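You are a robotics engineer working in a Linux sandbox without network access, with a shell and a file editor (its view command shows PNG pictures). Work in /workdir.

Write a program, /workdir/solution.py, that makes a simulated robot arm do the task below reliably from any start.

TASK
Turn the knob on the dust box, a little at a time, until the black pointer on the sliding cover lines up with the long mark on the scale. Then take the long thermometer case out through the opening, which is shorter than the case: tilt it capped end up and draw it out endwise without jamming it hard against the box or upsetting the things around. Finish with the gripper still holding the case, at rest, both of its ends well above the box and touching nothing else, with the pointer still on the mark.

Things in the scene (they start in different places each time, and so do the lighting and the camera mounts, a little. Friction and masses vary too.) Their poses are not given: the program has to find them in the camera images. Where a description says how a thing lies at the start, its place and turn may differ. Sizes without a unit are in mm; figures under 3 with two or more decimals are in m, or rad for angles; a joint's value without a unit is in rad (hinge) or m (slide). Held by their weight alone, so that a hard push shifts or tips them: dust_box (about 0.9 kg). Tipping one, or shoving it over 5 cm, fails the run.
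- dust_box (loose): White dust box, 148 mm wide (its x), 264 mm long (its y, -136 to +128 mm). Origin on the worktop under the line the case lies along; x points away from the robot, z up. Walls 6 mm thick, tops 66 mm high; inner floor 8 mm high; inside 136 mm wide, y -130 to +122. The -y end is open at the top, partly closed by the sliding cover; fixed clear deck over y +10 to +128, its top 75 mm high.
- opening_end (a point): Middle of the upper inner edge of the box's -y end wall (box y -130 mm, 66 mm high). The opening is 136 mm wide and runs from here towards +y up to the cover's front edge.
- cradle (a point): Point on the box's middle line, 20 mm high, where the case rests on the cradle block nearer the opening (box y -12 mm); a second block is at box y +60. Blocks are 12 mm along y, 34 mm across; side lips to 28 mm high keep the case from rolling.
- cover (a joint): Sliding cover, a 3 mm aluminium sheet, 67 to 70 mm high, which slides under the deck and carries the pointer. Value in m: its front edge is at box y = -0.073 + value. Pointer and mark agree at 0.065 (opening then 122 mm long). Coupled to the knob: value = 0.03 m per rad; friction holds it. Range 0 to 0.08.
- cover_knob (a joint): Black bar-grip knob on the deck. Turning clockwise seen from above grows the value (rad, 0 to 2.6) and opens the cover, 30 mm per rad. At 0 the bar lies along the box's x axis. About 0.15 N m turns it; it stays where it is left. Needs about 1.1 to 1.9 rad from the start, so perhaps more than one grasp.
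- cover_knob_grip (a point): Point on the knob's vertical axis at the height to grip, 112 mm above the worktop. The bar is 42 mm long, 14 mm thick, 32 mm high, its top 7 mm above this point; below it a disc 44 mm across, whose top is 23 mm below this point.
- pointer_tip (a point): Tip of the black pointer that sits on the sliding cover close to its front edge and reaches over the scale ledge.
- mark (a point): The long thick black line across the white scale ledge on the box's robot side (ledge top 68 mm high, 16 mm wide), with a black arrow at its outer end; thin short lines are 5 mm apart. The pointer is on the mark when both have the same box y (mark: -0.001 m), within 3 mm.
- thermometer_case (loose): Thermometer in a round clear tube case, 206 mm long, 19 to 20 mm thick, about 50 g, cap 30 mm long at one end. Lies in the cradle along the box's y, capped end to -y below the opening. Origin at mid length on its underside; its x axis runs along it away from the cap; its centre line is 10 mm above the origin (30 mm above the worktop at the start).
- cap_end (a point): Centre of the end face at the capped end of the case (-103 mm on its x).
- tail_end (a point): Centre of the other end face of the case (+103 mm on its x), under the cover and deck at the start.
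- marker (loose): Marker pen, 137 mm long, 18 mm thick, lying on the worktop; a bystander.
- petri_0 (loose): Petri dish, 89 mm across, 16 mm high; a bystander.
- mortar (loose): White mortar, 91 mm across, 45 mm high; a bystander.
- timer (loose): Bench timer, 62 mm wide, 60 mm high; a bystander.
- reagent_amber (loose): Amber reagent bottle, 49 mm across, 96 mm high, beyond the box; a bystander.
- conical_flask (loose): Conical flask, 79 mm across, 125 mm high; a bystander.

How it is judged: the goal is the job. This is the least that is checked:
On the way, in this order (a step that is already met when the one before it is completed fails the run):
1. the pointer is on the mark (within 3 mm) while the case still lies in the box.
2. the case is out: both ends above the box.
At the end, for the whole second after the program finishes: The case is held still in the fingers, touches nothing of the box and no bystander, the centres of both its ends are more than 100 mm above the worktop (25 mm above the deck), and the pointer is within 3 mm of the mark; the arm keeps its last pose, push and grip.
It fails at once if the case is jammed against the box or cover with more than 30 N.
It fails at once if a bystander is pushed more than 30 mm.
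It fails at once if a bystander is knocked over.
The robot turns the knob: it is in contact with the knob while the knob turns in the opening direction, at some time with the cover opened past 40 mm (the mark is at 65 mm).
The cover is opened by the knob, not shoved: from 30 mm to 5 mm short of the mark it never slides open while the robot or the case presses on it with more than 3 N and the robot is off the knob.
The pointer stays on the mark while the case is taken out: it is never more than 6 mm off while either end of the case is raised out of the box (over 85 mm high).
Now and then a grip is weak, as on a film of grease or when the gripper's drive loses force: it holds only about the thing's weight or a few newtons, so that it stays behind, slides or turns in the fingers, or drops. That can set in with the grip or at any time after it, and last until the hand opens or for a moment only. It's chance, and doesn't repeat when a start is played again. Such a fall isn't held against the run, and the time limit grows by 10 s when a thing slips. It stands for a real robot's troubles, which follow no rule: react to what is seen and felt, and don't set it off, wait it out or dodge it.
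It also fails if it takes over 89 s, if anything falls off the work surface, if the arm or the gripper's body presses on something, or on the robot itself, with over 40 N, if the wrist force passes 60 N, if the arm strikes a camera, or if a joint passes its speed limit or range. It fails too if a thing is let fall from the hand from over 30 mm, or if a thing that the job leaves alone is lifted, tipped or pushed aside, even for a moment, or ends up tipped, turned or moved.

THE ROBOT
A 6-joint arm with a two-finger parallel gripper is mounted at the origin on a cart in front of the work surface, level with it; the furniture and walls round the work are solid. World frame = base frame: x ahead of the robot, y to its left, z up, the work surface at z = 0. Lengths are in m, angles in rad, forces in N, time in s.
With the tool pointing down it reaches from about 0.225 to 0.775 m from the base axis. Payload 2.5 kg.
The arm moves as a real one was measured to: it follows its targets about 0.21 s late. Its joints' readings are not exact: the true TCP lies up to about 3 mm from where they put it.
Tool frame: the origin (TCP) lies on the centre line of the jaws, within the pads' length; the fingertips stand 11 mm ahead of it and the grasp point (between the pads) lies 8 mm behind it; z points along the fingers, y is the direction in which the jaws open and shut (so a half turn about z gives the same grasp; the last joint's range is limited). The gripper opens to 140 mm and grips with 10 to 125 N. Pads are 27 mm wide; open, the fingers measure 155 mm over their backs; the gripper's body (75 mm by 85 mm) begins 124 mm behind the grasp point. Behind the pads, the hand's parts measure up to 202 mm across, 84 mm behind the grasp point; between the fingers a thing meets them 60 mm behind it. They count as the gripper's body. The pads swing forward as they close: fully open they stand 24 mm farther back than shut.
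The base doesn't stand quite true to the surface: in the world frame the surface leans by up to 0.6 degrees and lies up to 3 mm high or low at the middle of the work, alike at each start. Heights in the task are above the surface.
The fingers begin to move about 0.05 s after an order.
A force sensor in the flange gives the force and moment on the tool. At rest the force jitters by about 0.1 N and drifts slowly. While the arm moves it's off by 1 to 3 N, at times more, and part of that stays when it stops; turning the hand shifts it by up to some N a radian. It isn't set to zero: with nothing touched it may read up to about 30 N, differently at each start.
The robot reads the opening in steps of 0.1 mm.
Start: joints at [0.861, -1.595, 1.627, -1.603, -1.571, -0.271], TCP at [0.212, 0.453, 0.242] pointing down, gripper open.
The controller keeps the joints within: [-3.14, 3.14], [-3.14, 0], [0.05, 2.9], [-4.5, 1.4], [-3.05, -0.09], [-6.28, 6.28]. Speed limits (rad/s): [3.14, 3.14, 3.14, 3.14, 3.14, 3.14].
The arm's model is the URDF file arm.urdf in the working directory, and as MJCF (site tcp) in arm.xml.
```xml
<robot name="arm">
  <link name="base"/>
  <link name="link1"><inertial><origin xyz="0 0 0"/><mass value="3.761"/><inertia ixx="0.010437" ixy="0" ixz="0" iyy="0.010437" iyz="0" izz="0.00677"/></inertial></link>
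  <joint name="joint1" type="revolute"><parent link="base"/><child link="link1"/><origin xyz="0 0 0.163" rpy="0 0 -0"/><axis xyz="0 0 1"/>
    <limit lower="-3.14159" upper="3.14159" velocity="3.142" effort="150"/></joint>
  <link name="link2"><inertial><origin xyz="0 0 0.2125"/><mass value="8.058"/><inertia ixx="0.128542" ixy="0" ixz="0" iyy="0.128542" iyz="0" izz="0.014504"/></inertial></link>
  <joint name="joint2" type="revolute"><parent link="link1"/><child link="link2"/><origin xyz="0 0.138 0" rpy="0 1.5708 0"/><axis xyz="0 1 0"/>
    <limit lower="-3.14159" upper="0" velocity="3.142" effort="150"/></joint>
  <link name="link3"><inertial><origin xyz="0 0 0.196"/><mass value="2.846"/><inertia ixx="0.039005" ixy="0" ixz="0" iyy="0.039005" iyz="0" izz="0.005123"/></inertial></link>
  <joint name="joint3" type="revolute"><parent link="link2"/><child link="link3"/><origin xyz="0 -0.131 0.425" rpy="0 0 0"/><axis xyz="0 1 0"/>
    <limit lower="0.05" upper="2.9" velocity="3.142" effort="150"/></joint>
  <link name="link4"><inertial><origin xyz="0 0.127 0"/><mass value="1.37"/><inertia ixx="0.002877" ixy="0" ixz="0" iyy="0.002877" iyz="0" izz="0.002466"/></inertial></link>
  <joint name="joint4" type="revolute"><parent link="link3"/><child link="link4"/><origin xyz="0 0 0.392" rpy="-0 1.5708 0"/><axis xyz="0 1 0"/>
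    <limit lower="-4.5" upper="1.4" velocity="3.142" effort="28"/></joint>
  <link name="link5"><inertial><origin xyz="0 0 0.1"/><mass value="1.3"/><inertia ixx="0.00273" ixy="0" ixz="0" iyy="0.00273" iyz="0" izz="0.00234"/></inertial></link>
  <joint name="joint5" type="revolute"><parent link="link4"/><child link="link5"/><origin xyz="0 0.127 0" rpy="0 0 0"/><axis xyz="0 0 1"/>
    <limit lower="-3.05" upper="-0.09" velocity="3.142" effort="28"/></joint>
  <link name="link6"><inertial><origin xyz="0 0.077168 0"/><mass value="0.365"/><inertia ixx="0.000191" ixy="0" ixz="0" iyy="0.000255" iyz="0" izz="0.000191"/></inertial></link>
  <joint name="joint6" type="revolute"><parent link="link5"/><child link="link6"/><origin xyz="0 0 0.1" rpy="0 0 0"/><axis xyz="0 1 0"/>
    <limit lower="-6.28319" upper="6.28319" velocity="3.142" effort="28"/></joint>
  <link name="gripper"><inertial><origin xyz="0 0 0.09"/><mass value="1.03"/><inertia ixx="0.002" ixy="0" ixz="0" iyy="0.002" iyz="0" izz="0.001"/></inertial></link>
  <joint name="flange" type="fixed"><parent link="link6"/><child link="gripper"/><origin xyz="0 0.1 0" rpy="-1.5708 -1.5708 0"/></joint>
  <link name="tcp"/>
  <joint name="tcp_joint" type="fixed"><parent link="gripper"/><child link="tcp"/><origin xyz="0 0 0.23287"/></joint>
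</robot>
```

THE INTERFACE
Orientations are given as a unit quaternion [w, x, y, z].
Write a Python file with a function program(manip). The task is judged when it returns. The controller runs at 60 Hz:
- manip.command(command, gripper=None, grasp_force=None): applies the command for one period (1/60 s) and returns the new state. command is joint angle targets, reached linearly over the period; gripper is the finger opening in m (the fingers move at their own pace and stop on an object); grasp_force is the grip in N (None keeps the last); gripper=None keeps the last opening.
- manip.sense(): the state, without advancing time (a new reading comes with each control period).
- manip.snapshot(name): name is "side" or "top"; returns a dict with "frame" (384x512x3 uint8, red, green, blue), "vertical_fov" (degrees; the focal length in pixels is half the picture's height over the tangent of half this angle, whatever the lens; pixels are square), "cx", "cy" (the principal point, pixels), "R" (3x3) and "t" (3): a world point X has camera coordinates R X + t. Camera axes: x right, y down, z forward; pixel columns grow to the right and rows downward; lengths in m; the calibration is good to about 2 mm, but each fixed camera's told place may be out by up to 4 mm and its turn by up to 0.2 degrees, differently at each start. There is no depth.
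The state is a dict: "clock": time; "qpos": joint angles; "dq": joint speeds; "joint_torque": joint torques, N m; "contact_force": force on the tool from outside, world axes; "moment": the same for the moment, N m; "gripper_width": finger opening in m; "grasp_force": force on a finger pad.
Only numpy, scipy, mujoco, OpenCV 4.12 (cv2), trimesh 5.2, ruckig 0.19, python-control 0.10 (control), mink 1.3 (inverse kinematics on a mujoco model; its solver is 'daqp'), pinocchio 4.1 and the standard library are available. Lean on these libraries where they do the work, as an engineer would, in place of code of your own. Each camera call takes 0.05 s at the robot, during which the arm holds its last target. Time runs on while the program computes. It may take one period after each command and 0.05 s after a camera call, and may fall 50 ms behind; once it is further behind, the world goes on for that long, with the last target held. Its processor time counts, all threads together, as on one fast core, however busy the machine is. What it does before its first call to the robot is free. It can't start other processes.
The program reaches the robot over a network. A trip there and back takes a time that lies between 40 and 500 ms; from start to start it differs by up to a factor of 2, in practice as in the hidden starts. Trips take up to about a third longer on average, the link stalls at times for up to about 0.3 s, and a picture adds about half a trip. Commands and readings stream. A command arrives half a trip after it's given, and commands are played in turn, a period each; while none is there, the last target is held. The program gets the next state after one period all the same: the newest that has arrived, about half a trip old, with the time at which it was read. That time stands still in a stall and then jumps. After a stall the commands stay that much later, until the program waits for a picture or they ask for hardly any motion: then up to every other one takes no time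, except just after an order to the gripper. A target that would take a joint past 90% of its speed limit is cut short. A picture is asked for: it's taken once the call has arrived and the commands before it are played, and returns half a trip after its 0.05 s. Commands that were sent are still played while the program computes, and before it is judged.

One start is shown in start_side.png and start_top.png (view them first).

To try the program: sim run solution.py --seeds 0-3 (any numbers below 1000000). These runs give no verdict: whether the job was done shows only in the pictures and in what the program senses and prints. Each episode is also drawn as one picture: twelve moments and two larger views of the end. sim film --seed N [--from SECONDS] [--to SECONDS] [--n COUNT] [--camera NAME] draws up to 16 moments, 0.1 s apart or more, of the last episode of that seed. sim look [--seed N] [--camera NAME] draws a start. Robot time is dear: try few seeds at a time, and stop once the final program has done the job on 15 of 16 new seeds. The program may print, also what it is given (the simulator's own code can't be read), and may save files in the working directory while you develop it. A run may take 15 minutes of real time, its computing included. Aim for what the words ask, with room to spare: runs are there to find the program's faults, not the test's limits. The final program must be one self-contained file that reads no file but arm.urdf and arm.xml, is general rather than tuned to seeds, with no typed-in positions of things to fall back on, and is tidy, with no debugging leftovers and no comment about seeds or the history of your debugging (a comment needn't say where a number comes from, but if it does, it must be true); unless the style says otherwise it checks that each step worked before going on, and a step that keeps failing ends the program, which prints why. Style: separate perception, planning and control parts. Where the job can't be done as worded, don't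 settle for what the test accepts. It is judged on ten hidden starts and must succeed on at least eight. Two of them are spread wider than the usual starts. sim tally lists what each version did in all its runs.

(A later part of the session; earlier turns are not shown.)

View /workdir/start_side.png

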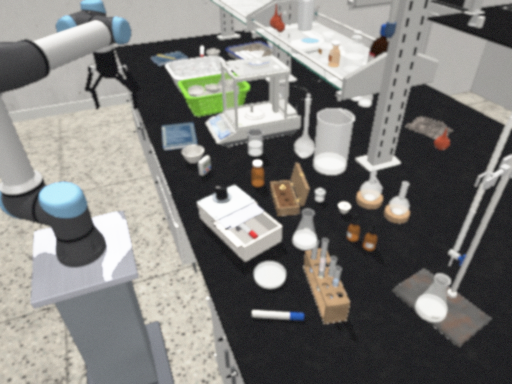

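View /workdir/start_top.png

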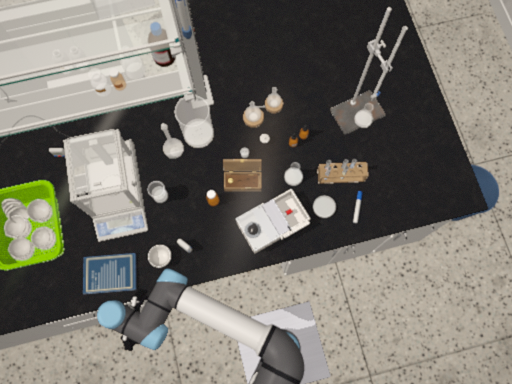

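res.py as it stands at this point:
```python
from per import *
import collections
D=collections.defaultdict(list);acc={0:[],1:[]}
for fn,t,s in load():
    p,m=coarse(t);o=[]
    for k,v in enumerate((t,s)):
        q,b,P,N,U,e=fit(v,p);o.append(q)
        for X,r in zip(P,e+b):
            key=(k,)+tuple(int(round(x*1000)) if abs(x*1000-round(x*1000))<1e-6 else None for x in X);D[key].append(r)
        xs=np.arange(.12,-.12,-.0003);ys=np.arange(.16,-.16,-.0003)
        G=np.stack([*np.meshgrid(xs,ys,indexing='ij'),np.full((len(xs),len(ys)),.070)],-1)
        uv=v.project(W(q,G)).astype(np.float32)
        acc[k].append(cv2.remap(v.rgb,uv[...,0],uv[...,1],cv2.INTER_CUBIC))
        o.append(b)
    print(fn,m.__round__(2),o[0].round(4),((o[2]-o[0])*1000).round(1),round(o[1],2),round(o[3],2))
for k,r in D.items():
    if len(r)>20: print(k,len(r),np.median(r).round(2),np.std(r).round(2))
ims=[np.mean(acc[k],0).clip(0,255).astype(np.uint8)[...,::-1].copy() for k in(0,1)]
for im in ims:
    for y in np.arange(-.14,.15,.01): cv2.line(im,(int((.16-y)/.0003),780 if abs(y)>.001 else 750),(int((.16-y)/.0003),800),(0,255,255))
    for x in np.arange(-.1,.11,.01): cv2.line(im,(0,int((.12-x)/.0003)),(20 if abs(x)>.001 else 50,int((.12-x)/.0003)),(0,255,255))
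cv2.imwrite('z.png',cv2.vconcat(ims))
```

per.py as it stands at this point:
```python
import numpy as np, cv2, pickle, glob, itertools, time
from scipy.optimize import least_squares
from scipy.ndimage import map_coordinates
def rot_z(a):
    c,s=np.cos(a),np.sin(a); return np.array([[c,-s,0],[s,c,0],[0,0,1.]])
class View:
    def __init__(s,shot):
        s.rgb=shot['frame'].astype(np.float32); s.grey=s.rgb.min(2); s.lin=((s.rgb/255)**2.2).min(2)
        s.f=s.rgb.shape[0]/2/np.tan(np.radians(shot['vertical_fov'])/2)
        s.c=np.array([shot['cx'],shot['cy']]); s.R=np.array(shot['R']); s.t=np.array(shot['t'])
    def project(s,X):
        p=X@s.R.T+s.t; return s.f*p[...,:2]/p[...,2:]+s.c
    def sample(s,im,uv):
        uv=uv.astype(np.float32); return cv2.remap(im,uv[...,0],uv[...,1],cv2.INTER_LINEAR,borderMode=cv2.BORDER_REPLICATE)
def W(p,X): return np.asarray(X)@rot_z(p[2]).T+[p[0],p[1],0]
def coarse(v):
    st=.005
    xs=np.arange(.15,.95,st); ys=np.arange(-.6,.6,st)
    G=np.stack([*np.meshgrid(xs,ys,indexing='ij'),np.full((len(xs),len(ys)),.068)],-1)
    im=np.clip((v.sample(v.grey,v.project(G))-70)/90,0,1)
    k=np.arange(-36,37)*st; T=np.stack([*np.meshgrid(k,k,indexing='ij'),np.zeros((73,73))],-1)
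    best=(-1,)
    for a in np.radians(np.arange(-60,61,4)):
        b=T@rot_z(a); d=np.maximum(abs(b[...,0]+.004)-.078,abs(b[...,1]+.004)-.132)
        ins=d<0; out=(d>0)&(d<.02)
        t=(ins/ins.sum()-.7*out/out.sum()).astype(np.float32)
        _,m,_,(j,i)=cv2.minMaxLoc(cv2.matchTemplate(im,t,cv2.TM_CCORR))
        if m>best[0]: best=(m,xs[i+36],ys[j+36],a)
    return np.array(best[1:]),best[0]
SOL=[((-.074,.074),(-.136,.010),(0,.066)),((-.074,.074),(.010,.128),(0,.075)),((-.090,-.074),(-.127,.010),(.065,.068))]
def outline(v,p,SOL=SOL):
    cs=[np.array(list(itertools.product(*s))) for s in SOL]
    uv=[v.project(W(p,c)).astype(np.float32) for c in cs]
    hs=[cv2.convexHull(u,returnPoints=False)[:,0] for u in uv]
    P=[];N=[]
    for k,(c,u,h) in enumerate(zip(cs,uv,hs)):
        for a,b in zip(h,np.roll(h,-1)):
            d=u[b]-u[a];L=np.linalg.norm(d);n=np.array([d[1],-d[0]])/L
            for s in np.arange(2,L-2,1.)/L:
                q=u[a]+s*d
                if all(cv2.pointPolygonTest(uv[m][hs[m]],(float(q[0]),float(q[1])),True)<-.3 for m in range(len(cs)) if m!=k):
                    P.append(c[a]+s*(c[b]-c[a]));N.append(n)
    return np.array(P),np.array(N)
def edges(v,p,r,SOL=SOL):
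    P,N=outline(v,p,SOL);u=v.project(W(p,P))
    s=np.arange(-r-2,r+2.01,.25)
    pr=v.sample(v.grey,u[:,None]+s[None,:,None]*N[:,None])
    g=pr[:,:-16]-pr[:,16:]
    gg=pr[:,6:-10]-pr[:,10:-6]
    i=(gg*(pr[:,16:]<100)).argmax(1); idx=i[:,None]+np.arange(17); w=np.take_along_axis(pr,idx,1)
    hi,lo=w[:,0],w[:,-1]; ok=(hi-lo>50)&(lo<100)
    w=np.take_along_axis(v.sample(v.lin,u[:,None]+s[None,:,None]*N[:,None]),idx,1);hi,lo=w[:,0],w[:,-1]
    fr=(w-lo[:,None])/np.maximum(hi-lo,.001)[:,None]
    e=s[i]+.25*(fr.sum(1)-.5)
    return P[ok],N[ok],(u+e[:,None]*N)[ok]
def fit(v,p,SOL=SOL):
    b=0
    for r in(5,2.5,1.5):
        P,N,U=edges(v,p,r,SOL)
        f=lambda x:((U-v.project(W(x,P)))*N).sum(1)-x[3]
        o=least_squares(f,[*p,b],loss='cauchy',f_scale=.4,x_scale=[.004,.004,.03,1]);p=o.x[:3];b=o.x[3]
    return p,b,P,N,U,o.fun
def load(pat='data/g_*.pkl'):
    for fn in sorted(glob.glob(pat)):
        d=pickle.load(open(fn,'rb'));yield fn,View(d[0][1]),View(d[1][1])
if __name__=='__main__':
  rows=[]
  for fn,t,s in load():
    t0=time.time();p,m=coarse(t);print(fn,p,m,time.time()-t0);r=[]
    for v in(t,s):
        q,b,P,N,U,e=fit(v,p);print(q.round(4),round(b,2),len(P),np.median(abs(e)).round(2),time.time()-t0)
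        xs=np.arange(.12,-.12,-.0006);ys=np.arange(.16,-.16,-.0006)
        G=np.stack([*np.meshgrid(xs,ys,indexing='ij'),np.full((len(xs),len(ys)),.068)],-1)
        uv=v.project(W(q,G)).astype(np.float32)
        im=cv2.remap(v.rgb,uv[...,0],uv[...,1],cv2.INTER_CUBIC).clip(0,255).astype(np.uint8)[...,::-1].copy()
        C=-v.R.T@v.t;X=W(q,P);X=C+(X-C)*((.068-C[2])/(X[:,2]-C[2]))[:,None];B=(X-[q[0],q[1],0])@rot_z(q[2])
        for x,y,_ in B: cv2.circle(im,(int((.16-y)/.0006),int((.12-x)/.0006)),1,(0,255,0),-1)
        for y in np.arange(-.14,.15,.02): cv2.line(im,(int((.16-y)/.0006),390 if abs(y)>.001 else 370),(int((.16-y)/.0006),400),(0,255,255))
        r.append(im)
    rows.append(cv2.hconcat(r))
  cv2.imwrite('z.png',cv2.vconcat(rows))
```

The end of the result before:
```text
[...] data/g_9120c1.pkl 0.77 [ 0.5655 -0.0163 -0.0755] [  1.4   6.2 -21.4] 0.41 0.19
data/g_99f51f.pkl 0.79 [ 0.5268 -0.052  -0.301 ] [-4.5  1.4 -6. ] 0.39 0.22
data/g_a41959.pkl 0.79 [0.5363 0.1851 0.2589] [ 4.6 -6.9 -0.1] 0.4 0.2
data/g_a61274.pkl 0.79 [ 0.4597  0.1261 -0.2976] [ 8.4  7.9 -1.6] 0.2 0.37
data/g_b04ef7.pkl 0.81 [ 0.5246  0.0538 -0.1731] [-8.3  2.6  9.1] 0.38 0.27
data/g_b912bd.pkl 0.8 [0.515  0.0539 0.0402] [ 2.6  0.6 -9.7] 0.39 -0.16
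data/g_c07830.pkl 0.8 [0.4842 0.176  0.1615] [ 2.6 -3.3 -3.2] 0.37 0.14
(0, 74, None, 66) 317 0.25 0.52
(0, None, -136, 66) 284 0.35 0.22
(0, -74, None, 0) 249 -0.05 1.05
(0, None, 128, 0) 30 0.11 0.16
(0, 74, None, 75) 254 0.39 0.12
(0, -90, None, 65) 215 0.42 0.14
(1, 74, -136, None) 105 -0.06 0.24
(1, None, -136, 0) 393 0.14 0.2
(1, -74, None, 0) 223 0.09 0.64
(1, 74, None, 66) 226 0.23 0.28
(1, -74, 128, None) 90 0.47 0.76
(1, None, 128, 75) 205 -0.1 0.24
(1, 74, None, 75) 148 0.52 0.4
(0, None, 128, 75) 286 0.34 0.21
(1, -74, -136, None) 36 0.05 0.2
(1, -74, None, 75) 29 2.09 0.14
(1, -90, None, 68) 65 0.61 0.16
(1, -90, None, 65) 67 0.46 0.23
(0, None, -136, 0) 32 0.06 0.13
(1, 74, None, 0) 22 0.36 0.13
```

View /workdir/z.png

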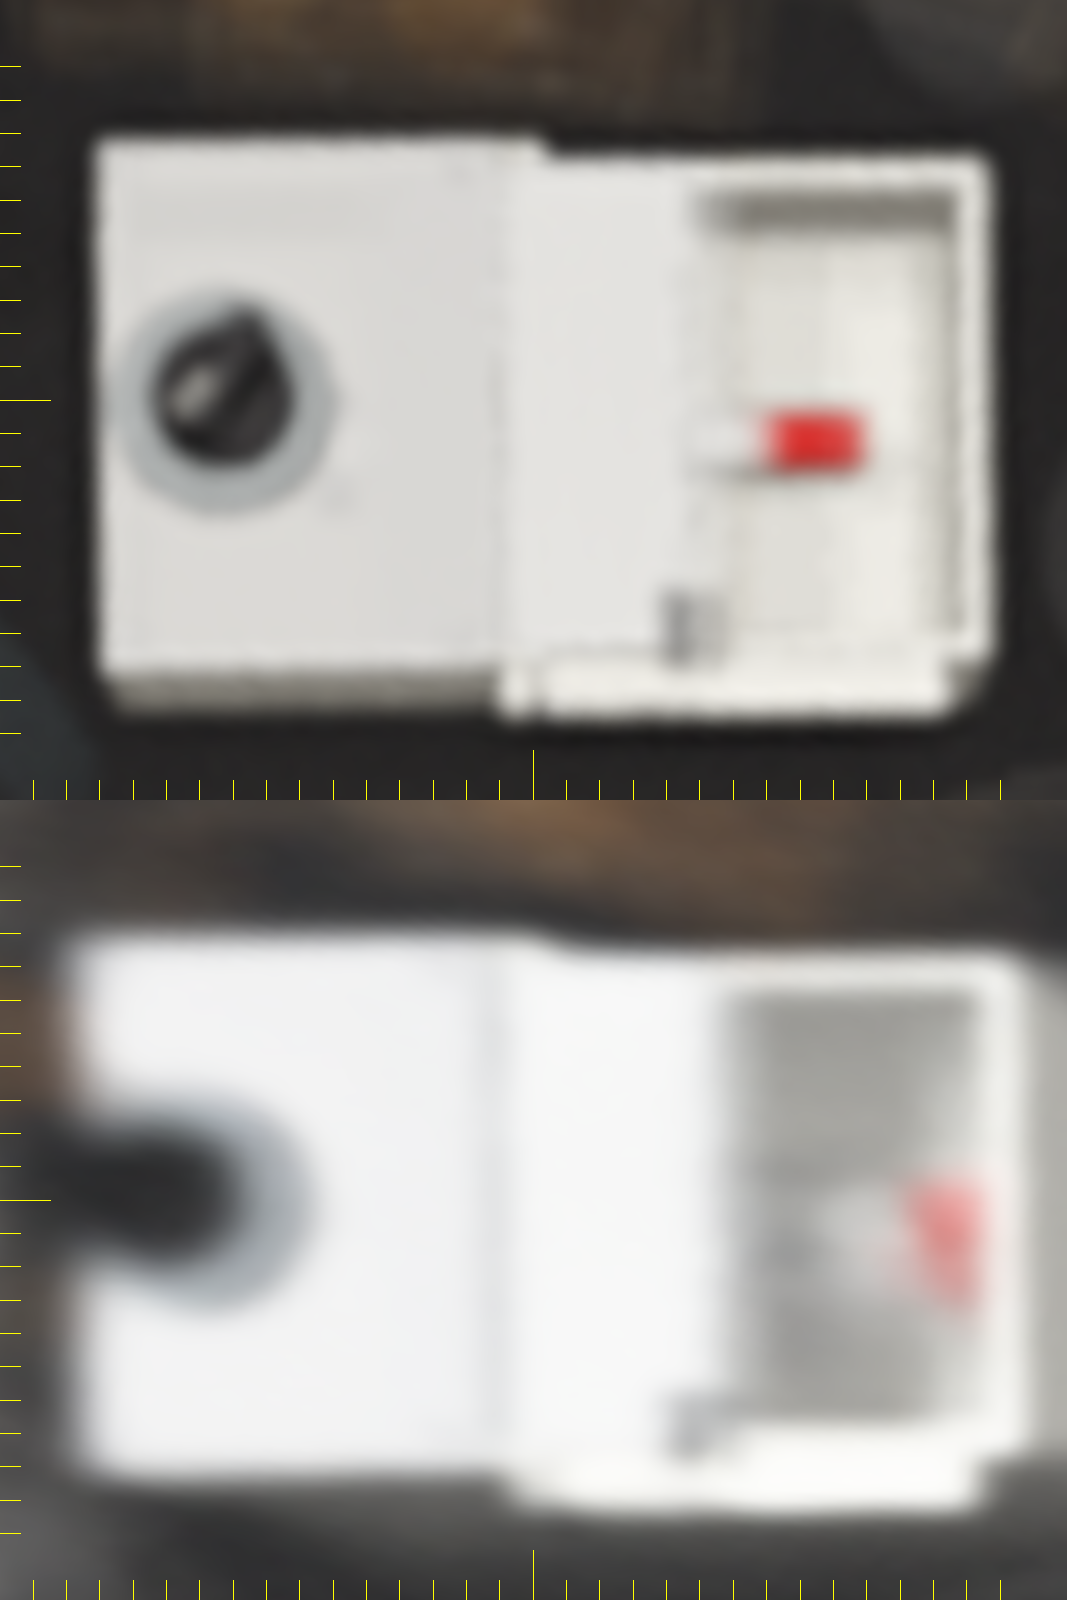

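```bash
cd /workdir; python - <<'E'
s=open('per.py').read()
s=s.replace("SOL=[((-.074,.074),(-.136,.010),(0,.066)),((-.074,.074),(.010,.128),(0,.075)),((-.090,-.074),(-.127,.010),(.065,.068))]","SOL=[((-.074,.074),(-.136,.128),(0,.066)),((-.078,.078),(-.002,.1281),(.066,.075)),((-.093,-.074),(-.124,.010),(.065,.068))]")
s=s.replace("**2.2","**G").replace("def rot_z","import os;G=float(os.environ.get('G',2.2))\ndef rot_z").replace("<-.3 for","<.1 for").replace("G=np.stack([*np.meshgrid(xs,ys,indexing='ij'),np.full((len(xs),len(ys)),.068)],-1)\n    im=np.clip((v.sample(v.grey,v.project(G))","GG=np.stack([*np.meshgrid(xs,ys,indexing='ij'),np.full((len(xs),len(ys)),.068)],-1)\n    im=np.clip((v.sample(v.grey,v.project(GG))").replace(".1281",".128")
open('per.py','w').write(s)
E
G=2.2 python res.py; G=3.5 python res.py
```

```text
data/g_3803f3.pkl 0.79 [ 0.5427 -0.0658  0.1739] [-11.1   3.8  -5.7] -0.04 -0.03
data/g_59f6fb.pkl 0.77 [ 0.5647 -0.006  -0.2282] [ -3.7   6.4 -13.2] 0.13 0.32
data/g_8b11de.pkl 0.79 [ 0.5365 -0.0512 -0.2007] [-1.6  3.9 -4.4] 0.08 -0.07
data/g_9120c1.pkl 0.77 [ 0.565  -0.016  -0.0587] [  1.2   5.4 -21.2] 0.15 -0.02
data/g_99f51f.pkl 0.79 [ 0.5266 -0.0519 -0.2818] [-5.3  1.1 -9.5] 0.09 0.06
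data/g_a41959.pkl 0.79 [0.536  0.1854 0.2773] [ 4.3 -8.3 -9.4] 0.06 0.0
data/g_a61274.pkl 0.79 [ 0.4595  0.1261 -0.2768] [ 7.2  7.5 -3.8] -0.06 0.25
data/g_b04ef7.pkl 0.81 [ 0.5243  0.054  -0.1527] [-7.9  1.5 -6.8] 0.08 0.06
data/g_b912bd.pkl 0.8 [0.5148 0.0543 0.0612] [  1.1  -0.1 -14.3] 0.12 -0.2
data/g_c07830.pkl 0.8 [0.4838 0.176  0.1823] [  2.1  -4.3 -12.5] 0.07 -0.04
(0, -74, None, 0) 270 -0.21 0.79
(0, None, 128, 0) 30 0.11 0.14
(0, 74, None, 66) 306 -0.02 0.42
(0, None, -136, 66) 284 0.37 0.25
(0, 78, None, 75) 284 -0.13 0.16
(0, -93, None, 65) 296 -0.05 0.22
(1, 74, -136, None) 117 -0.26 0.17
(1, None, -136, 0) 393 0.02 0.18
(1, -74, None, 0) 251 0.01 0.71
(1, -74, 128, None) 57 -0.08 0.68
(1, 74, None, 66) 242 0.23 0.35
(1, -78, None, 66) 48 0.47 0.29
(1, None, 128, 75) 223 -0.05 0.25
(1, 78, None, 75) 178 -0.08 0.22
(0, None, 128, 75) 304 0.3 0.21
(1, -93, None, 68) 64 -0.3 0.2
(1, -93, None, 65) 67 -0.26 0.27
(1, -74, -136, None) 24 0.39 0.19
(1, -78, None, 75) 31 0.66 0.13
(0, None, -136, 0) 32 0.08 0.19
data/g_3803f3.pkl 0.79 [ 0.5429 -0.0659  0.1755] [-11.2   3.8  -6.6] -0.22 -0.26
data/g_59f6fb.pkl 0.77 [ 0.5648 -0.006  -0.2268] [ -3.8   6.5 -14.3] -0.05 0.06
data/g_8b11de.pkl 0.79 [ 0.5365 -0.0514 -0.1992] [-1.6  3.9 -6. ] -0.08 -0.3
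data/g_9120c1.pkl 0.77 [ 0.5651 -0.0161 -0.0567] [  1.3   5.4 -23.1] 0.01 -0.29
data/g_99f51f.pkl 0.79 [ 0.5267 -0.052  -0.2802] [ -5.3   1.3 -10.8] -0.07 -0.2
data/g_a41959.pkl 0.79 [0.5362 0.1855 0.2789] [  4.2  -8.3 -10.6] -0.12 -0.26
data/g_a61274.pkl 0.79 [ 0.4596  0.1262 -0.2776] [ 7.1  7.5 -3.2] -0.28 0.01
data/g_b04ef7.pkl 0.81 [ 0.5243  0.0539 -0.1517] [-7.8  1.4 -7.8] -0.1 -0.19
data/g_b912bd.pkl 0.8 [0.5149 0.0542 0.0635] [  1.1   0.  -16.4] -0.04 -0.48
data/g_c07830.pkl 0.8 [0.4838 0.176  0.1841] [  2.   -4.4 -14.2] -0.11 -0.25
(0, -74, None, 0) 269 -0.48 0.83
(0, None, 128, 0) 30 -0.06 0.18
(0, 74, None, 66) 306 -0.14 0.62
(0, None, -136, 66) 284 0.22 0.32
(0, 78, None, 75) 284 -0.31 0.17
(0, -93, None, 65) 296 -0.22 0.24
(1, 74, -136, None) 117 -0.53 0.18
(1, None, -136, 0) 393 -0.23 0.18
(1, -74, None, 0) 251 -0.22 0.71
(1, -74, 128, None) 57 -0.34 0.7
(1, 74, None, 66) 242 0.0 0.34
(1, -78, None, 66) 48 0.2 0.3
(1, None, 128, 75) 223 -0.32 0.25
(1, 78, None, 75) 178 -0.31 0.23
(0, None, 128, 75) 304 0.16 0.26
(1, -93, None, 68) 64 -0.55 0.22
(1, -93, None, 65) 67 -0.5 0.27
(1, -74, -136, None) 24 0.14 0.21
(1, -78, None, 75) 31 0.4 0.13
(0, None, -136, 0) 32 -0.08 0.22
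```

```bash
cd /workdir; cat > res2.py <<'E'
from per import *
import collections,sys
def model(d,l): return [((-.074,.074),(-.136,.128),(0,.066)),((-d,d),(-.002,.128),(.066,.075)),((-l,-.074),(-.124,.010),(.065,.068))]
data=[(t,s,coarse(t)[0]) for fn,t,s in load()]
ref=[]
for t,s,p in data:
    A=[];y=[]
    for v in(t,s):
        q,b,P,N,U,e=fit(v,p)
        keys=[tuple(int(round(x*1000)) if abs(x*1000-round(x*1000))<1e-6 else None for x in X) for X in P]
        ks=list(set(keys));ki=np.array([ks.index(k) for k in keys]);ok=abs(e)<.8
        f=lambda x:(((U-v.project(W([q[0],q[1],x[0]],P)))*N).sum(1)-x[1:][ki])[ok]
        y.append(least_squares(f,[q[2]]+[0]*len(ks),loss='cauchy',f_scale=.3).x[0])
    ref.append(y)
ref=np.array(ref);print((ref[:,0]-ref[:,1]).round(3))
for d,l in[(.074,.09),(.076,.09),(.076,.092),(.077,.092),(.077,.093),(.078,.094)]:
    Y=np.array([[fit(v,p,model(d,l))[0][2] for v in(t,s)] for t,s,p in data]);E=Y-ref.mean(1)[:,None]
    print(d,l,E.mean(0).round(4),E.std(0).round(4))
E
python res2.py
```

```text
[ 0.001  0.006  0.003  0.01   0.003  0.005 -0.006  0.004  0.013  0.006]
0.074 0.09 [-0.0089 -0.0114] [0.0041 0.0049]
0.076 0.09 [-0.0024 -0.0053] [0.0038 0.0033]
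0.076 0.092 [ 0.0031 -0.0065] [0.0037 0.0026]
0.077 0.092 [ 0.0061 -0.0024] [0.0038 0.0023]
0.077 0.093 [ 0.0093 -0.0024] [0.0038 0.0021]
0.078 0.094 [0.0151 0.0022] [0.0038 0.0023]
```

```bash
cd /workdir; cat > solution.py <<'E'
"""Set the dust box's cover to the mark with the knob, then draw out the thermometer case."""
import itertools
import os
from dataclasses import dataclass

import cv2
import mink
import mujoco
import numpy as np
import ruckig
from scipy.interpolate import CubicSpline
from scipy.optimize import least_squares
from scipy.spatial.transform import Rotation, Slerp

# ======================================================================================
# The things' shapes, in the box's frame (m, rad)
# ======================================================================================

BOX_SOLIDS = (((-0.074, 0.074), (-0.136, 0.128), (0.0, 0.066)),       # body
              ((-0.0765, 0.0765), (-0.002, 0.128), (0.066, 0.075)),   # deck and its rails
              ((-0.0915, -0.074), (-0.124, 0.010), (0.065, 0.068)))   # scale ledge
END_WALL = np.array([-0.130, 0.066])        # (y, z) of its upper inner edge
COVER_SHUT_Y, COVER_UNDERSIDE = -0.073, 0.067
COVER_PER_RAD, COVER_AT_MARK, MARK_Y = 0.03, 0.065, -0.001
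POINTER_X, POINTER_Z = (-0.075, -0.062), 0.072
KNOB = np.array([0.0, 0.092, 0.112])
BAR_LENGTH, BAR_THICKNESS = 0.042, 0.014
CASE_LENGTH, CASE_RADIUS, CAP_LENGTH, CASE_REST_Z = 0.206, 0.010, 0.030, 0.030


class Failure(Exception):
    """A step that cannot be completed."""


def rot_x(angle):
    return Rotation.from_rotvec([angle, 0.0, 0.0]).as_matrix()


def rot_z(angle):
    c, s = np.cos(angle), np.sin(angle)
    return np.array([[c, -s, 0.0], [s, c, 0.0], [0.0, 0.0, 1.0]])


def wrap_half_turn(angle):
    """The angle nearest zero that differs from this one by whole half turns."""
    return (angle + np.pi / 2) % np.pi - np.pi / 2


@dataclass
class BoxPose:
    x: float
    y: float
    yaw: float

    def to_world(self, points):
        return np.asarray(points) @ rot_z(self.yaw).T + [self.x, self.y, 0.0]

    def to_box(self, points):
        return (np.asarray(points) - [self.x, self.y, 0.0]) @ rot_z(self.yaw)

    def shifted(self, offset):
        return BoxPose(self.x + offset[0], self.y + offset[1], self.yaw)


# ======================================================================================
# Perception
# ======================================================================================

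class View:
    """One picture with its calibration."""

    def __init__(self, shot):
        self.rgb = shot["frame"].astype(np.float32)
        red, green, blue = cv2.split(self.rgb)
        self.white = np.minimum(np.minimum(red, green), blue)
        self.light = cv2.pow(self.white / 255, 2.2)
        self.redness = (red - np.maximum(green, blue) - np.abs(green - blue)) / (red + 20)
        self.focal = self.rgb.shape[0] / 2 / np.tan(np.radians(shot["vertical_fov"]) / 2)
        self.centre = np.array([shot["cx"], shot["cy"]])
        self.R, self.t = np.asarray(shot["R"]), np.asarray(shot["t"])

    def project(self, points):
        p = points @ self.R.T + self.t
        return self.focal * p[..., :2] / p[..., 2:] + self.centre

    @staticmethod
    def sample(image, pixels):
        return cv2.remap(image, pixels.astype(np.float32), None, cv2.INTER_LINEAR,
                         borderMode=cv2.BORDER_REPLICATE)


def plane_grid(xs, ys, z):
    x, y = np.meshgrid(xs, ys, indexing="ij")
    return np.stack([x, y, np.full_like(x, z)], axis=-1)


def search_box(view):
    """Rough pose of the box: a white rectangle on the dark worktop, within the arm's reach."""
    step, half = 0.005, 36
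    xs, ys = np.arange(0.10, 1.0, step), np.arange(-0.7, 0.7, step)
    bright = np.clip((view.sample(view.white, view.project(plane_grid(xs, ys, 0.068))) - 70) / 90, 0, 1)
    span = np.arange(-half, half + 1) * step
    best_score, best = 0.5, None
    for yaw in np.radians(np.arange(-88, 89, 4)):
        local = plane_grid(span, span, 0.0) @ rot_z(yaw)
        outside = np.maximum(abs(local[..., 0] + 0.004) - 0.078, abs(local[..., 1] + 0.004) - 0.132)
        body, rim = outside < 0, (outside > 0) & (outside < 0.02)
        template = (body / body.sum() - 0.7 * rim / rim.sum()).astype(np.float32)
        _, score, _, (j, i) = cv2.minMaxLoc(cv2.matchTemplate(bright, template, cv2.TM_CCORR))
        if score > best_score:
            best_score, best = score, BoxPose(xs[i + half], ys[j + half], yaw)
    return best


def box_outline(view, box):
    """Box-frame points along the box's silhouette, with their outward normals in the picture."""
    corners = [np.array(list(itertools.product(*solid))) for solid in BOX_SOLIDS]
    pixels = [view.project(box.to_world(c)).astype(np.float32) for c in corners]
    hulls = [cv2.convexHull(p, returnPoints=False)[:, 0] for p in pixels]
    points, normals = [], []
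    for k, (corner, pixel, hull) in enumerate(zip(corners, pixels, hulls)):
        others = [pixels[m][hulls[m]] for m in range(len(hulls)) if m != k]
        for a, b in zip(hull, np.roll(hull, -1)):
            edge = pixel[b] - pixel[a]
            length = np.linalg.norm(edge)
            for s in np.arange(2, length - 2) / length:
                at = (pixel[a] + s * edge).tolist()
                if all(cv2.pointPolygonTest(other, at, True) < 0.1 for other in others):
                    points.append(corner[a] + s * (corner[b] - corner[a]))
                    normals.append([edge[1] / length, -edge[0] / length])
    return np.array(points), np.array(normals)


def find_edges(view, pixels, normals, reach):
    """Sub-pixel white-to-dark steps within reach along the normals, and which of them are clear."""
    offsets = np.arange(-reach - 2, reach + 2.01, 0.25)
    lines = pixels[:, None] + offsets[None, :, None] * normals[:, None]
    white = view.sample(view.white, lines)
    start = ((white[:, 6:-10] - white[:, 10:-6]) * (white[:, 16:] < 100)).argmax(axis=1)
    window = start[:, None] + np.arange(17)
    white = np.take_along_axis(white, window, axis=1)
    light = np.take_along_axis(view.sample(view.light, lines), window, axis=1)
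    share = (light - light[:, -1:]) / np.maximum(light[:, :1] - light[:, -1:], 1e-3)
    distance = offsets[start] + 0.25 * (share.sum(axis=1) - 0.5)
    return pixels + distance[:, None] * normals, (white[:, 0] - white[:, -1] > 50) & (white[:, -1] < 100)


def fit_box(view, box, reaches=(5, 2.5, 1.5)):
    """The box's pose as this camera sees it, from a nearby guess; None if its outline isn't there."""
    bloom = 0.0
    for reach in reaches:
        points, normals = box_outline(view, box)
        edges, clear = find_edges(view, view.project(box.to_world(points)), normals, reach)
        if clear.sum() < 40:
            return None
        points, normals, edges = points[clear], normals[clear], edges[clear]

        def misfit(p):
            return ((edges - view.project(BoxPose(*p[:3]).to_world(points))) * normals).sum(axis=1) - p[3]

        fit = least_squares(misfit, [box.x, box.y, box.yaw, bloom], loss="cauchy", f_scale=0.4,
                            x_scale=[0.004, 0.004, 0.03, 1.0], ftol=1e-4)
        box, bloom = BoxPose(*fit.x[:3]), fit.x[3]
    return box if (abs(fit.fun) < 0.6).sum() > 0.35 * len(clear) else None


def read_cover(view, box):
    """The cover's travel, from the dark line that the pointer makes; None if it isn't seen."""
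    step, side = 0.0005, 20
    ys = np.arange(-0.080, 0.030, step)
    strip = plane_grid(np.linspace(*POINTER_X, 8), ys, POINTER_Z)
    profile = view.sample(view.light, view.project(box.to_world(strip))).mean(axis=0)
    behind, middle = profile[2 * side:], profile[side:-side]
    ridge = 1 - middle / np.maximum(np.minimum(profile[:-2 * side], behind), 0.05)
    ridge[behind < 0.15] = 0
    peak = int(ridge.argmax())
    if ridge[peak] < 0.08:
        return None
    line = profile[peak:peak + 2 * side + 1]
    depth = np.clip(min(line[0], line[-1]) - line, 0, None)
    weight = np.clip(depth - 0.3 * depth.max(), 0, None)
    return float(weight @ ys[peak:peak + 2 * side + 1] / weight.sum()) - MARK_Y + COVER_AT_MARK


def find_cap(view, near, radius):
    """Centre (pixels) and area of the red cap within radius pixels of a world point, or None."""
    count, labels, stats, centres = cv2.connectedComponentsWithStats((view.redness > 0.25).astype(np.uint8))
    blobs = [k for k in range(1, count) if stats[k, cv2.CC_STAT_AREA] >= 5
             and np.linalg.norm(centres[k] - view.project(near)) < radius]
    if not blobs:
        return None
    blob = max(blobs, key=lambda k: stats[k, cv2.CC_STAT_AREA])
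    rows, columns = np.nonzero(cv2.dilate((labels == blob).astype(np.uint8), np.ones((3, 3))))
    weight = np.clip(view.redness[rows, columns], 0, 0.5)
    return np.array([weight @ columns, weight @ rows]) / weight.sum(), stats[blob, cv2.CC_STAT_AREA]


def point_at_height(view, pixel, z):
    eye, ray = -view.R.T @ view.t, view.R.T @ np.append((pixel - view.centre) / view.focal, 1.0)
    return eye + ray * (z - eye[2]) / ray[2]


class Scene:
    """Keeps track of the box in the robot's frame, allowing for each camera's own offset."""

    def __init__(self, manip):
        self.manip = manip
        self.views, self.seen, self.offsets = {}, {}, {}
        self.box = None

    def look(self, *cameras):
        shots = {name: self.manip.snapshot(name) for name in cameras}
        self.views = {name: View(shot) for name, shot in shots.items()}
        guess = self.box or search_box(self.views["top"])
        if guess is None:
            return False
        fits = {name: fit_box(view, guess.shifted(-self.offsets.get(name, np.zeros(2))))
                for name, view in self.views.items()}
        self.seen = {name: fit for name, fit in fits.items() if fit}
        if not self.seen:
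            return False
        known = [name for name in self.seen if name in self.offsets] or list(self.seen)
        poses = [self.seen[name].shifted(self.offsets.get(name, np.zeros(2))) for name in known]
        self.box = BoxPose(*np.mean([[p.x, p.y, p.yaw] for p in poses], axis=0))
        for name, fit in self.seen.items():
            self.offsets.setdefault(name, np.array([self.box.x - fit.x, self.box.y - fit.y]))
        return True

    def correct(self, offset):
        """Take in that touch found the box this far from where the cameras put it."""
        self.box = self.box.shifted(offset)
        self.offsets = {name: old + offset[:2] for name, old in self.offsets.items()}

    def cover(self):
        readings = {name: read_cover(self.views[name], box) for name, box in self.seen.items()}
        print("  cover", readings)
        readings = [r for r in readings.values() if r is not None]
        return float(np.mean(readings)) if readings else None

    def resting_cap(self):
        view, box = self.views["top"], self.seen["top"]
        cap = find_cap(view, box.to_world([0, -0.08, CASE_REST_Z]), 20)
        return box.to_box(point_at_height(view, cap[0], CASE_REST_Z))


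# ======================================================================================
# Planning
# ======================================================================================

@dataclass
class Pose:
    position: np.ndarray
    rotation: np.ndarray

    def moved(self, offset):
        return Pose(self.position + offset, self.rotation)

    @property
    def heading(self):
        return np.arctan2(self.rotation[1, 0], self.rotation[0, 0])


def pointing_down(position, heading):
    """Tool pose with the pads' width (tool x) along the heading."""
    return Pose(np.asarray(position, float), rot_z(heading) @ np.diag([1.0, -1.0, -1.0]))


def straight(start, end):
    """Poses along the straight way between two poses."""
    turn = Slerp([0, 1], Rotation.from_matrix([start.rotation, end.rotation]))
    return [Pose(start.position + s * (end.position - start.position), turn(s).as_matrix())
            for s in np.linspace(0, 1, 9)[1:]]


class Kinematics:
    def __init__(self):
        model = mujoco.MjModel.from_xml_path("arm.xml")
        self.configuration = mink.Configuration(model)
        self.task = mink.FrameTask("tcp", "site", position_cost=1.0, orientation_cost=0.3)
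        self.limits = [mink.ConfigurationLimit(model)]

    def forward(self, q):
        self.configuration.update(q)
        frame = self.configuration.get_transform_frame_to_world("tcp", "site")
        return Pose(frame.translation().copy(), frame.rotation().as_matrix())

    def inverse(self, pose, near):
        self.configuration.update(near)
        self.task.set_target(mink.SE3.from_rotation_and_translation(mink.SO3.from_matrix(pose.rotation),
                                                                    pose.position))
        for _ in range(30):
            if np.linalg.norm(self.task.compute_error(self.configuration)) < 2e-5:
                return self.configuration.q
            step = mink.solve_ik(self.configuration, [self.task], 1.0, "daqp", 1e-6, limits=self.limits)
            self.configuration.integrate_inplace(step, 1.0)
        raise Failure(f"the arm cannot reach {pose.position.round(3)}")

    def trajectory(self, q, poses, speed, turn_rate, period):
        """Joint targets, one a period, through the poses, from rest to rest."""
        knots, times, last = [q], [0.0], self.forward(q)
        for pose in poses:
            q = self.inverse(pose, knots[-1])
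            time = max(np.linalg.norm(pose.position - last.position) / speed, abs(q - knots[-1]).max() / turn_rate)
            if time > 1e-4:
                knots.append(q)
                times.append(times[-1] + time)
                last = pose
        if len(knots) < 2:
            return np.array(knots)
        request, profile = ruckig.InputParameter(1), ruckig.Trajectory(1)
        request.current_position, request.target_position = [0.0], [times[-1]]
        request.max_velocity, request.max_acceleration, request.max_jerk = [1.0], [3.0], [20.0]
        ruckig.Ruckig(1).calculate(request, profile)
        ticks = np.arange(1, np.ceil(profile.duration / period) + 1) * period
        return CubicSpline(times, knots)([profile.at_time(min(t, profile.duration))[0][0] for t in ticks])


def draw_out_path(tail_y, cover):
    """Places (tail y, tail z, tilt) of the case on its way from the cradle to above the box."""
    edge = np.array([COVER_SHUT_Y + cover, COVER_UNDERSIDE])
    tail_z, keep_off = CASE_REST_Z + 0.0035, CASE_RADIUS + 0.004

    def steepest(y):
        run, rise = y - edge[0], edge[1] - tail_z
        return np.arctan2(rise, run) - np.arcsin(keep_off / np.hypot(run, rise))

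    path = [(tail_y, CASE_REST_Z + s * (tail_z - CASE_REST_Z), s * steepest(tail_y)) for s in np.linspace(0, 1, 6)]
    path += [(y, tail_z, steepest(y)) for y in np.linspace(tail_y, edge[0] + 0.030, 16)[1:]]
    y, z, tilt = path[-1]
    path += [(y - d * np.cos(tilt), z + d * np.sin(tilt), tilt) for d in np.linspace(0, 0.06, 7)[1:]]
    return np.array(path)


GRIP_FROM_CAP_END, GRIP_LEAN = 0.052, 0.3


def case_hold(box, place, heading):
    """Tool pose that holds the case at a place (tail y, tail z, tilt)."""
    y, z, tilt = place
    along = CASE_LENGTH - GRIP_FROM_CAP_END
    position = box.to_world([0.0, y - along * np.cos(tilt), z + along * np.sin(tilt)])
    lean = rot_z(box.yaw) @ rot_x(GRIP_LEAN - tilt) @ rot_z(-box.yaw)
    return Pose(position, lean @ pointing_down(position, heading).rotation)


# ======================================================================================
# Control
# ======================================================================================

class Arm:
    PERIOD = 1 / 60

    def __init__(self, manip, kinematics):
        self.manip, self.kinematics = manip, kinematics
        self.state = manip.sense()
        self.target = np.array(self.state["qpos"])

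    @property
    def pose(self):
        return self.kinematics.forward(self.target)

    def step(self, gripper=None, force=None):
        self.state = self.manip.command(self.target, gripper, force)

    def wait(self, seconds):
        states = []
        for _ in range(round(seconds / self.PERIOD)):
            self.step()
            states.append(self.state)
        return states

    def settle(self):
        for _ in range(150):
            self.step()
            if abs(self.state["qpos"] - self.target).max() < 1e-3 and abs(self.state["dq"]).max() < 0.015:
                return

    def follow(self, poses, speed, turn_rate=1.5, settle=True):
        for self.target in self.kinematics.trajectory(self.target, poses, speed, turn_rate, self.PERIOD):
            self.step()
        if settle:
            self.settle()

    def move(self, pose, speed, turn_rate=1.5, settle=True):
        self.follow(straight(self.pose, pose), speed, turn_rate, settle)

    def open(self, width):
        self.step(width)
        for _ in range(150):
            self.step()
            if abs(self.state["gripper_width"] - width) < 0.003:
                return

    def feel(self, thickness):
        """Close slowly until a pad touches; how far off the jaws' middle the thing lies."""
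        axis = self.pose.rotation[:, 1]
        zero = np.mean([s["contact_force"] @ axis for s in self.wait(0.15)])
        order = start = self.state["gripper_width"]
        for _ in range(240):
            order = max(order - 0.014 * self.PERIOD, thickness - 0.002)
            self.step(order, 10.0)
            push, width = self.state["contact_force"] @ axis - zero, self.state["gripper_width"]
            if abs(push) > 1.0 or self.state["grasp_force"] > 3:
                self.step(start)
                print("  feel", push, width, self.state["grasp_force"])
                return -np.sign(push) * axis * max(width - thickness, 0.0) / 2 * -1
        raise Failure("no knob")

    def grip(self, width, force):
        for order in np.arange(self.state["gripper_width"], width - 0.004, -0.04 * self.PERIOD):
            self.step(order, force)
        self.step(0.0)
        self.wait(0.7)


def program(manip):
    kinematics = Kinematics()
    arm, scene = Arm(manip, kinematics), Scene(manip)
    home = arm.pose
    scene.look("top", "side")
    cover = scene.cover()
    print(scene.box, scene.offsets, scene.resting_cap())
    up = np.array([0, 0, 1.0])
    bar = scene.box.yaw - cover / COVER_PER_RAD
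    across = home.heading + wrap_half_turn(bar + np.pi / 2 - home.heading)
    arm.step(0.066)
    knob = lambda: scene.box.to_world(KNOB)
    arm.move(pointing_down(knob() + 0.06 * up, across), 0.45, settle=False)
    arm.move(pointing_down(knob(), across), 0.12)
    scene.correct(arm.feel(BAR_LENGTH))
    arm.open(0.066)
    heading = across - np.pi / 2
    arm.move(pointing_down(knob(), heading), 0.1, settle=False)
    arm.open(0.038)
    arm.settle()
    scene.correct(arm.feel(BAR_THICKNESS))
    arm.move(pointing_down(knob(), heading), 0.05)
    print(scene.box)
    arm.grip(BAR_THICKNESS, 40)
    for k in range(8):
        scene.look("side")
        print(arm.state["clock"], scene.box, arm.state["gripper_width"], arm.state["grasp_force"])
        scene.cover()
        angle = cover / COVER_PER_RAD + wrap_half_turn(scene.box.yaw - heading - cover / COVER_PER_RAD)
        cover = angle * COVER_PER_RAD
        print("  by hand", cover)
        left = COVER_AT_MARK / COVER_PER_RAD - angle
        if abs(left) < 0.015:
            break
        heading -= left / np.ceil(abs(left) / 0.5)
        arm.move(pointing_down(arm.pose.position, heading), 0.05, 0.9)
    arm.open(0.045)
    arm.move(arm.pose.moved(0.08 * up), 0.2, settle=False)
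    heading += wrap_half_turn(scene.box.yaw + np.pi / 2 - heading)
    arm.move(pointing_down(home.position, heading), 0.5, settle=False)
    scene.look("top", "side")
    scene.cover()
    cap = scene.resting_cap()
    print(arm.state["clock"], scene.box, cap)
    path = draw_out_path(cap[1] - CAP_LENGTH / 2 + CASE_LENGTH, COVER_AT_MARK)
    heading += wrap_half_turn(scene.box.yaw + np.pi / 2 - heading)
    holds = [case_hold(scene.box, p, heading) for p in path]
    arm.move(holds[0].moved(0.15 * up), 0.45, settle=False)
    arm.move(holds[0], 0.12)
    scene.look("top", "side")
    arm.grip(0.019, 30)
    scene.look("top", "side")
    arm.follow(holds[1:6], 0.04, 0.4)
    scene.look("top", "side")
    arm.follow(holds[6:14], 0.04, 0.4)
    scene.look("top", "side")
    arm.follow(holds[14:], 0.06, 0.4)
    scene.look("top", "side")
    arm.move(case_hold(scene.box, (path[-1][0], 0.13, path[-1][2]), heading), 0.1)
    scene.look("top", "side")
    arm.move(case_hold(scene.box, (0.06, 0.15, GRIP_LEAN), heading), 0.1)
    scene.look("top", "side")
    print(arm.state)
E
cat > devtail.py <<'E'


import pickle as _pk, hashlib as _hl, time as _tm
_program = program
class _Proxy:
    def __init__(s, m): s.m=m; s.states=[]; s.shots=[]; s.g=None
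    def sense(s): return s.m.sense()
    def command(s, q, gripper=None, grasp_force=None):
        r=s.m.command(q,gripper,grasp_force)
        if gripper is not None: s.g=gripper
        s.states.append((np.array(q),s.g,r)); return r
    def snapshot(s,n):
        r=s.m.snapshot(n); s.shots.append((n,r,s.m.sense())); return r
def program(manip):
    p=_Proxy(manip)
    try: _program(p)
    finally:
        h=_hl.md5(p.shots[0][1]['t'].tobytes()).hexdigest()[:6]
        print('log',h)
        _pk.dump((p.states,p.shots),open(f'/workdir/data/r_{h}.pkl','wb'))
E
cat > dev.sh <<'E'
cd /workdir; cat solution.py devtail.py > dev.py; sim run dev.py --seeds $1
E
python - <<'E'
import pickle,glob,numpy as np,time
import solution as S
class M:
    def snapshot(s,n): return dict(s.d[:2])[n]
for fn in sorted(glob.glob('data/g_*')):
    m=M();m.d=pickle.load(open(fn,'rb'));sc=S.Scene(m);t=time.process_time();sc.look('top','side');sc.cover();print(sc.resting_cap().round(4),time.process_time()-t)
p=S.draw_out_path(.105,.065)
for y,z,t in p:
    c=np.array([y-.206*np.cos(t),z+.206*np.sin(t)]);print(np.round([y,z,t],4),c.round(4),(c+.01*np.array([-np.sin(t),-np.cos(t)])).round(4))
k=S.Kinematics();print(k.forward(np.array([0.861, -1.595, 1.627, -1.603, -1.571, -0.271])))
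E
```

```text
  cover {'top': 0.011972192859316264, 'side': 0.005084277257690201}
[-0.0013 -0.0812  0.03  ] 0.2558055979999998
  cover {'top': 0.015773520489245713, 'side': 0.008415629017196662}
[-0.0035 -0.0848  0.03  ] 0.22847866799999972
  cover {'top': 0.018800993707998405, 'side': 0.015359435436948572}
[-0.0019 -0.0919  0.03  ] 0.197204272
  cover {'top': 0.023808569675664325, 'side': 0.0179618821549977}
[-0.0026 -0.0858  0.03  ] 0.2125106259999998
  cover {'top': 0.02040425600850853, 'side': 0.015878134733978894}
[-0.0019 -0.0821  0.03  ] 0.21087034599999965
  cover {'top': 0.021720464801471474, 'side': 0.014763645594750234}
[-0.0029 -0.0882  0.03  ] 0.199325521
  cover {'top': 0.025900234394017438, 'side': 0.019604102365985032}
[-0.0024 -0.0822  0.03  ] 0.15252852299999997
  cover {'top': 0.025777205040417278, 'side': 0.01904540797433643}
[-0.0019 -0.082   0.03  ] 0.1732624760000001
  cover {'top': 0.02469087524645848, 'side': 0.018288112743969125}
[-0.003  -0.0883  0.03  ] 0.19000617600000025
  cover {'top': 0.01015691591253328, 'side': 0.003134226132768342}
[-0.0023 -0.089   0.03  ] 0.19521754199999997
[0.105 0.03  0.   ] [-0.101  0.03 ] [-0.101  0.02 ]
[0.105  0.0307 0.0338] [-0.1009  0.0377] [-0.1012  0.0277]
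[0.105  0.0314 0.0677] [-0.1005  0.0453] [-0.1012  0.0353]
[0.105  0.0321 0.1015] [-0.0999  0.053 ] [-0.101  0.043]
[0.105  0.0328 0.1353] [-0.0991  0.0606] [-0.1005  0.0507]
[0.105  0.0335 0.1691] [-0.0981  0.0682] [-0.0997  0.0583]
[0.0995 0.0335 0.1775] [-0.1033  0.0699] [-0.1051  0.06  ]
[0.0939 0.0335 0.1867] [-0.1085  0.0717] [-0.1103  0.0619]
[0.0884 0.0335 0.1968] [-0.1136  0.0738] [-0.1156  0.064 ]
[0.0829 0.0335 0.2081] [-0.1187  0.0761] [-0.1208  0.0663]
[0.0773 0.0335 0.2208] [-0.1237  0.0786] [-0.1259  0.0689]
[0.0718 0.0335 0.235 ] [-0.1285  0.0815] [-0.1309  0.0717]
[0.0663 0.0335 0.2511] [-0.1333  0.0847] [-0.1358  0.075 ]
[0.0607 0.0335 0.2694] [-0.1378  0.0883] [-0.1405  0.0787]
[0.0552 0.0335 0.2904] [-0.1422  0.0925] [-0.145   0.0829]
[0.0497 0.0335 0.3148] [-0.1462  0.0973] [-0.1493  0.0878]
[0.0441 0.0335 0.3433] [-0.1498  0.1028] [-0.1532  0.0934]
[0.0386 0.0335 0.3769] [-0.1529  0.1093] [-0.1566  0.1   ]
[0.0331 0.0335 0.4169] [-0.1553  0.1169] [-0.1593  0.1078]
[0.0275 0.0335 0.4652] [-0.1566  0.1259] [-0.1611  0.117 ]
[0.022  0.0335 0.5239] [-0.1564  0.1365] [-0.1614  0.1279]
[0.0133 0.0385 0.5239] [-0.165   0.1416] [-0.17    0.1329]
[0.0047 0.0435 0.5239] [-0.1737  0.1466] [-0.1787  0.1379]
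[-0.004   0.0485  0.5239] [-0.1823  0.1516] [-0.1874  0.1429]
[-0.0126  0.0535  0.5239] [-0.191   0.1566] [-0.196   0.1479]
[-0.0213  0.0585  0.5239] [-0.1997  0.1616] [-0.2047  0.1529]
[-0.03    0.0635  0.5239] [-0.2083  0.1666] [-0.2133  0.1579]
Pose(position=array([0.21225004, 0.45255679, 0.24248191]), rotation=array([[ 4.24846805e-01,  9.05265215e-01,  2.85752359e-04],
       [ 9.05265251e-01, -4.24846826e-01,  1.46226537e-05],
       [ 1.34638363e-04,  2.52469293e-04, -9.99999959e-01]]))
```

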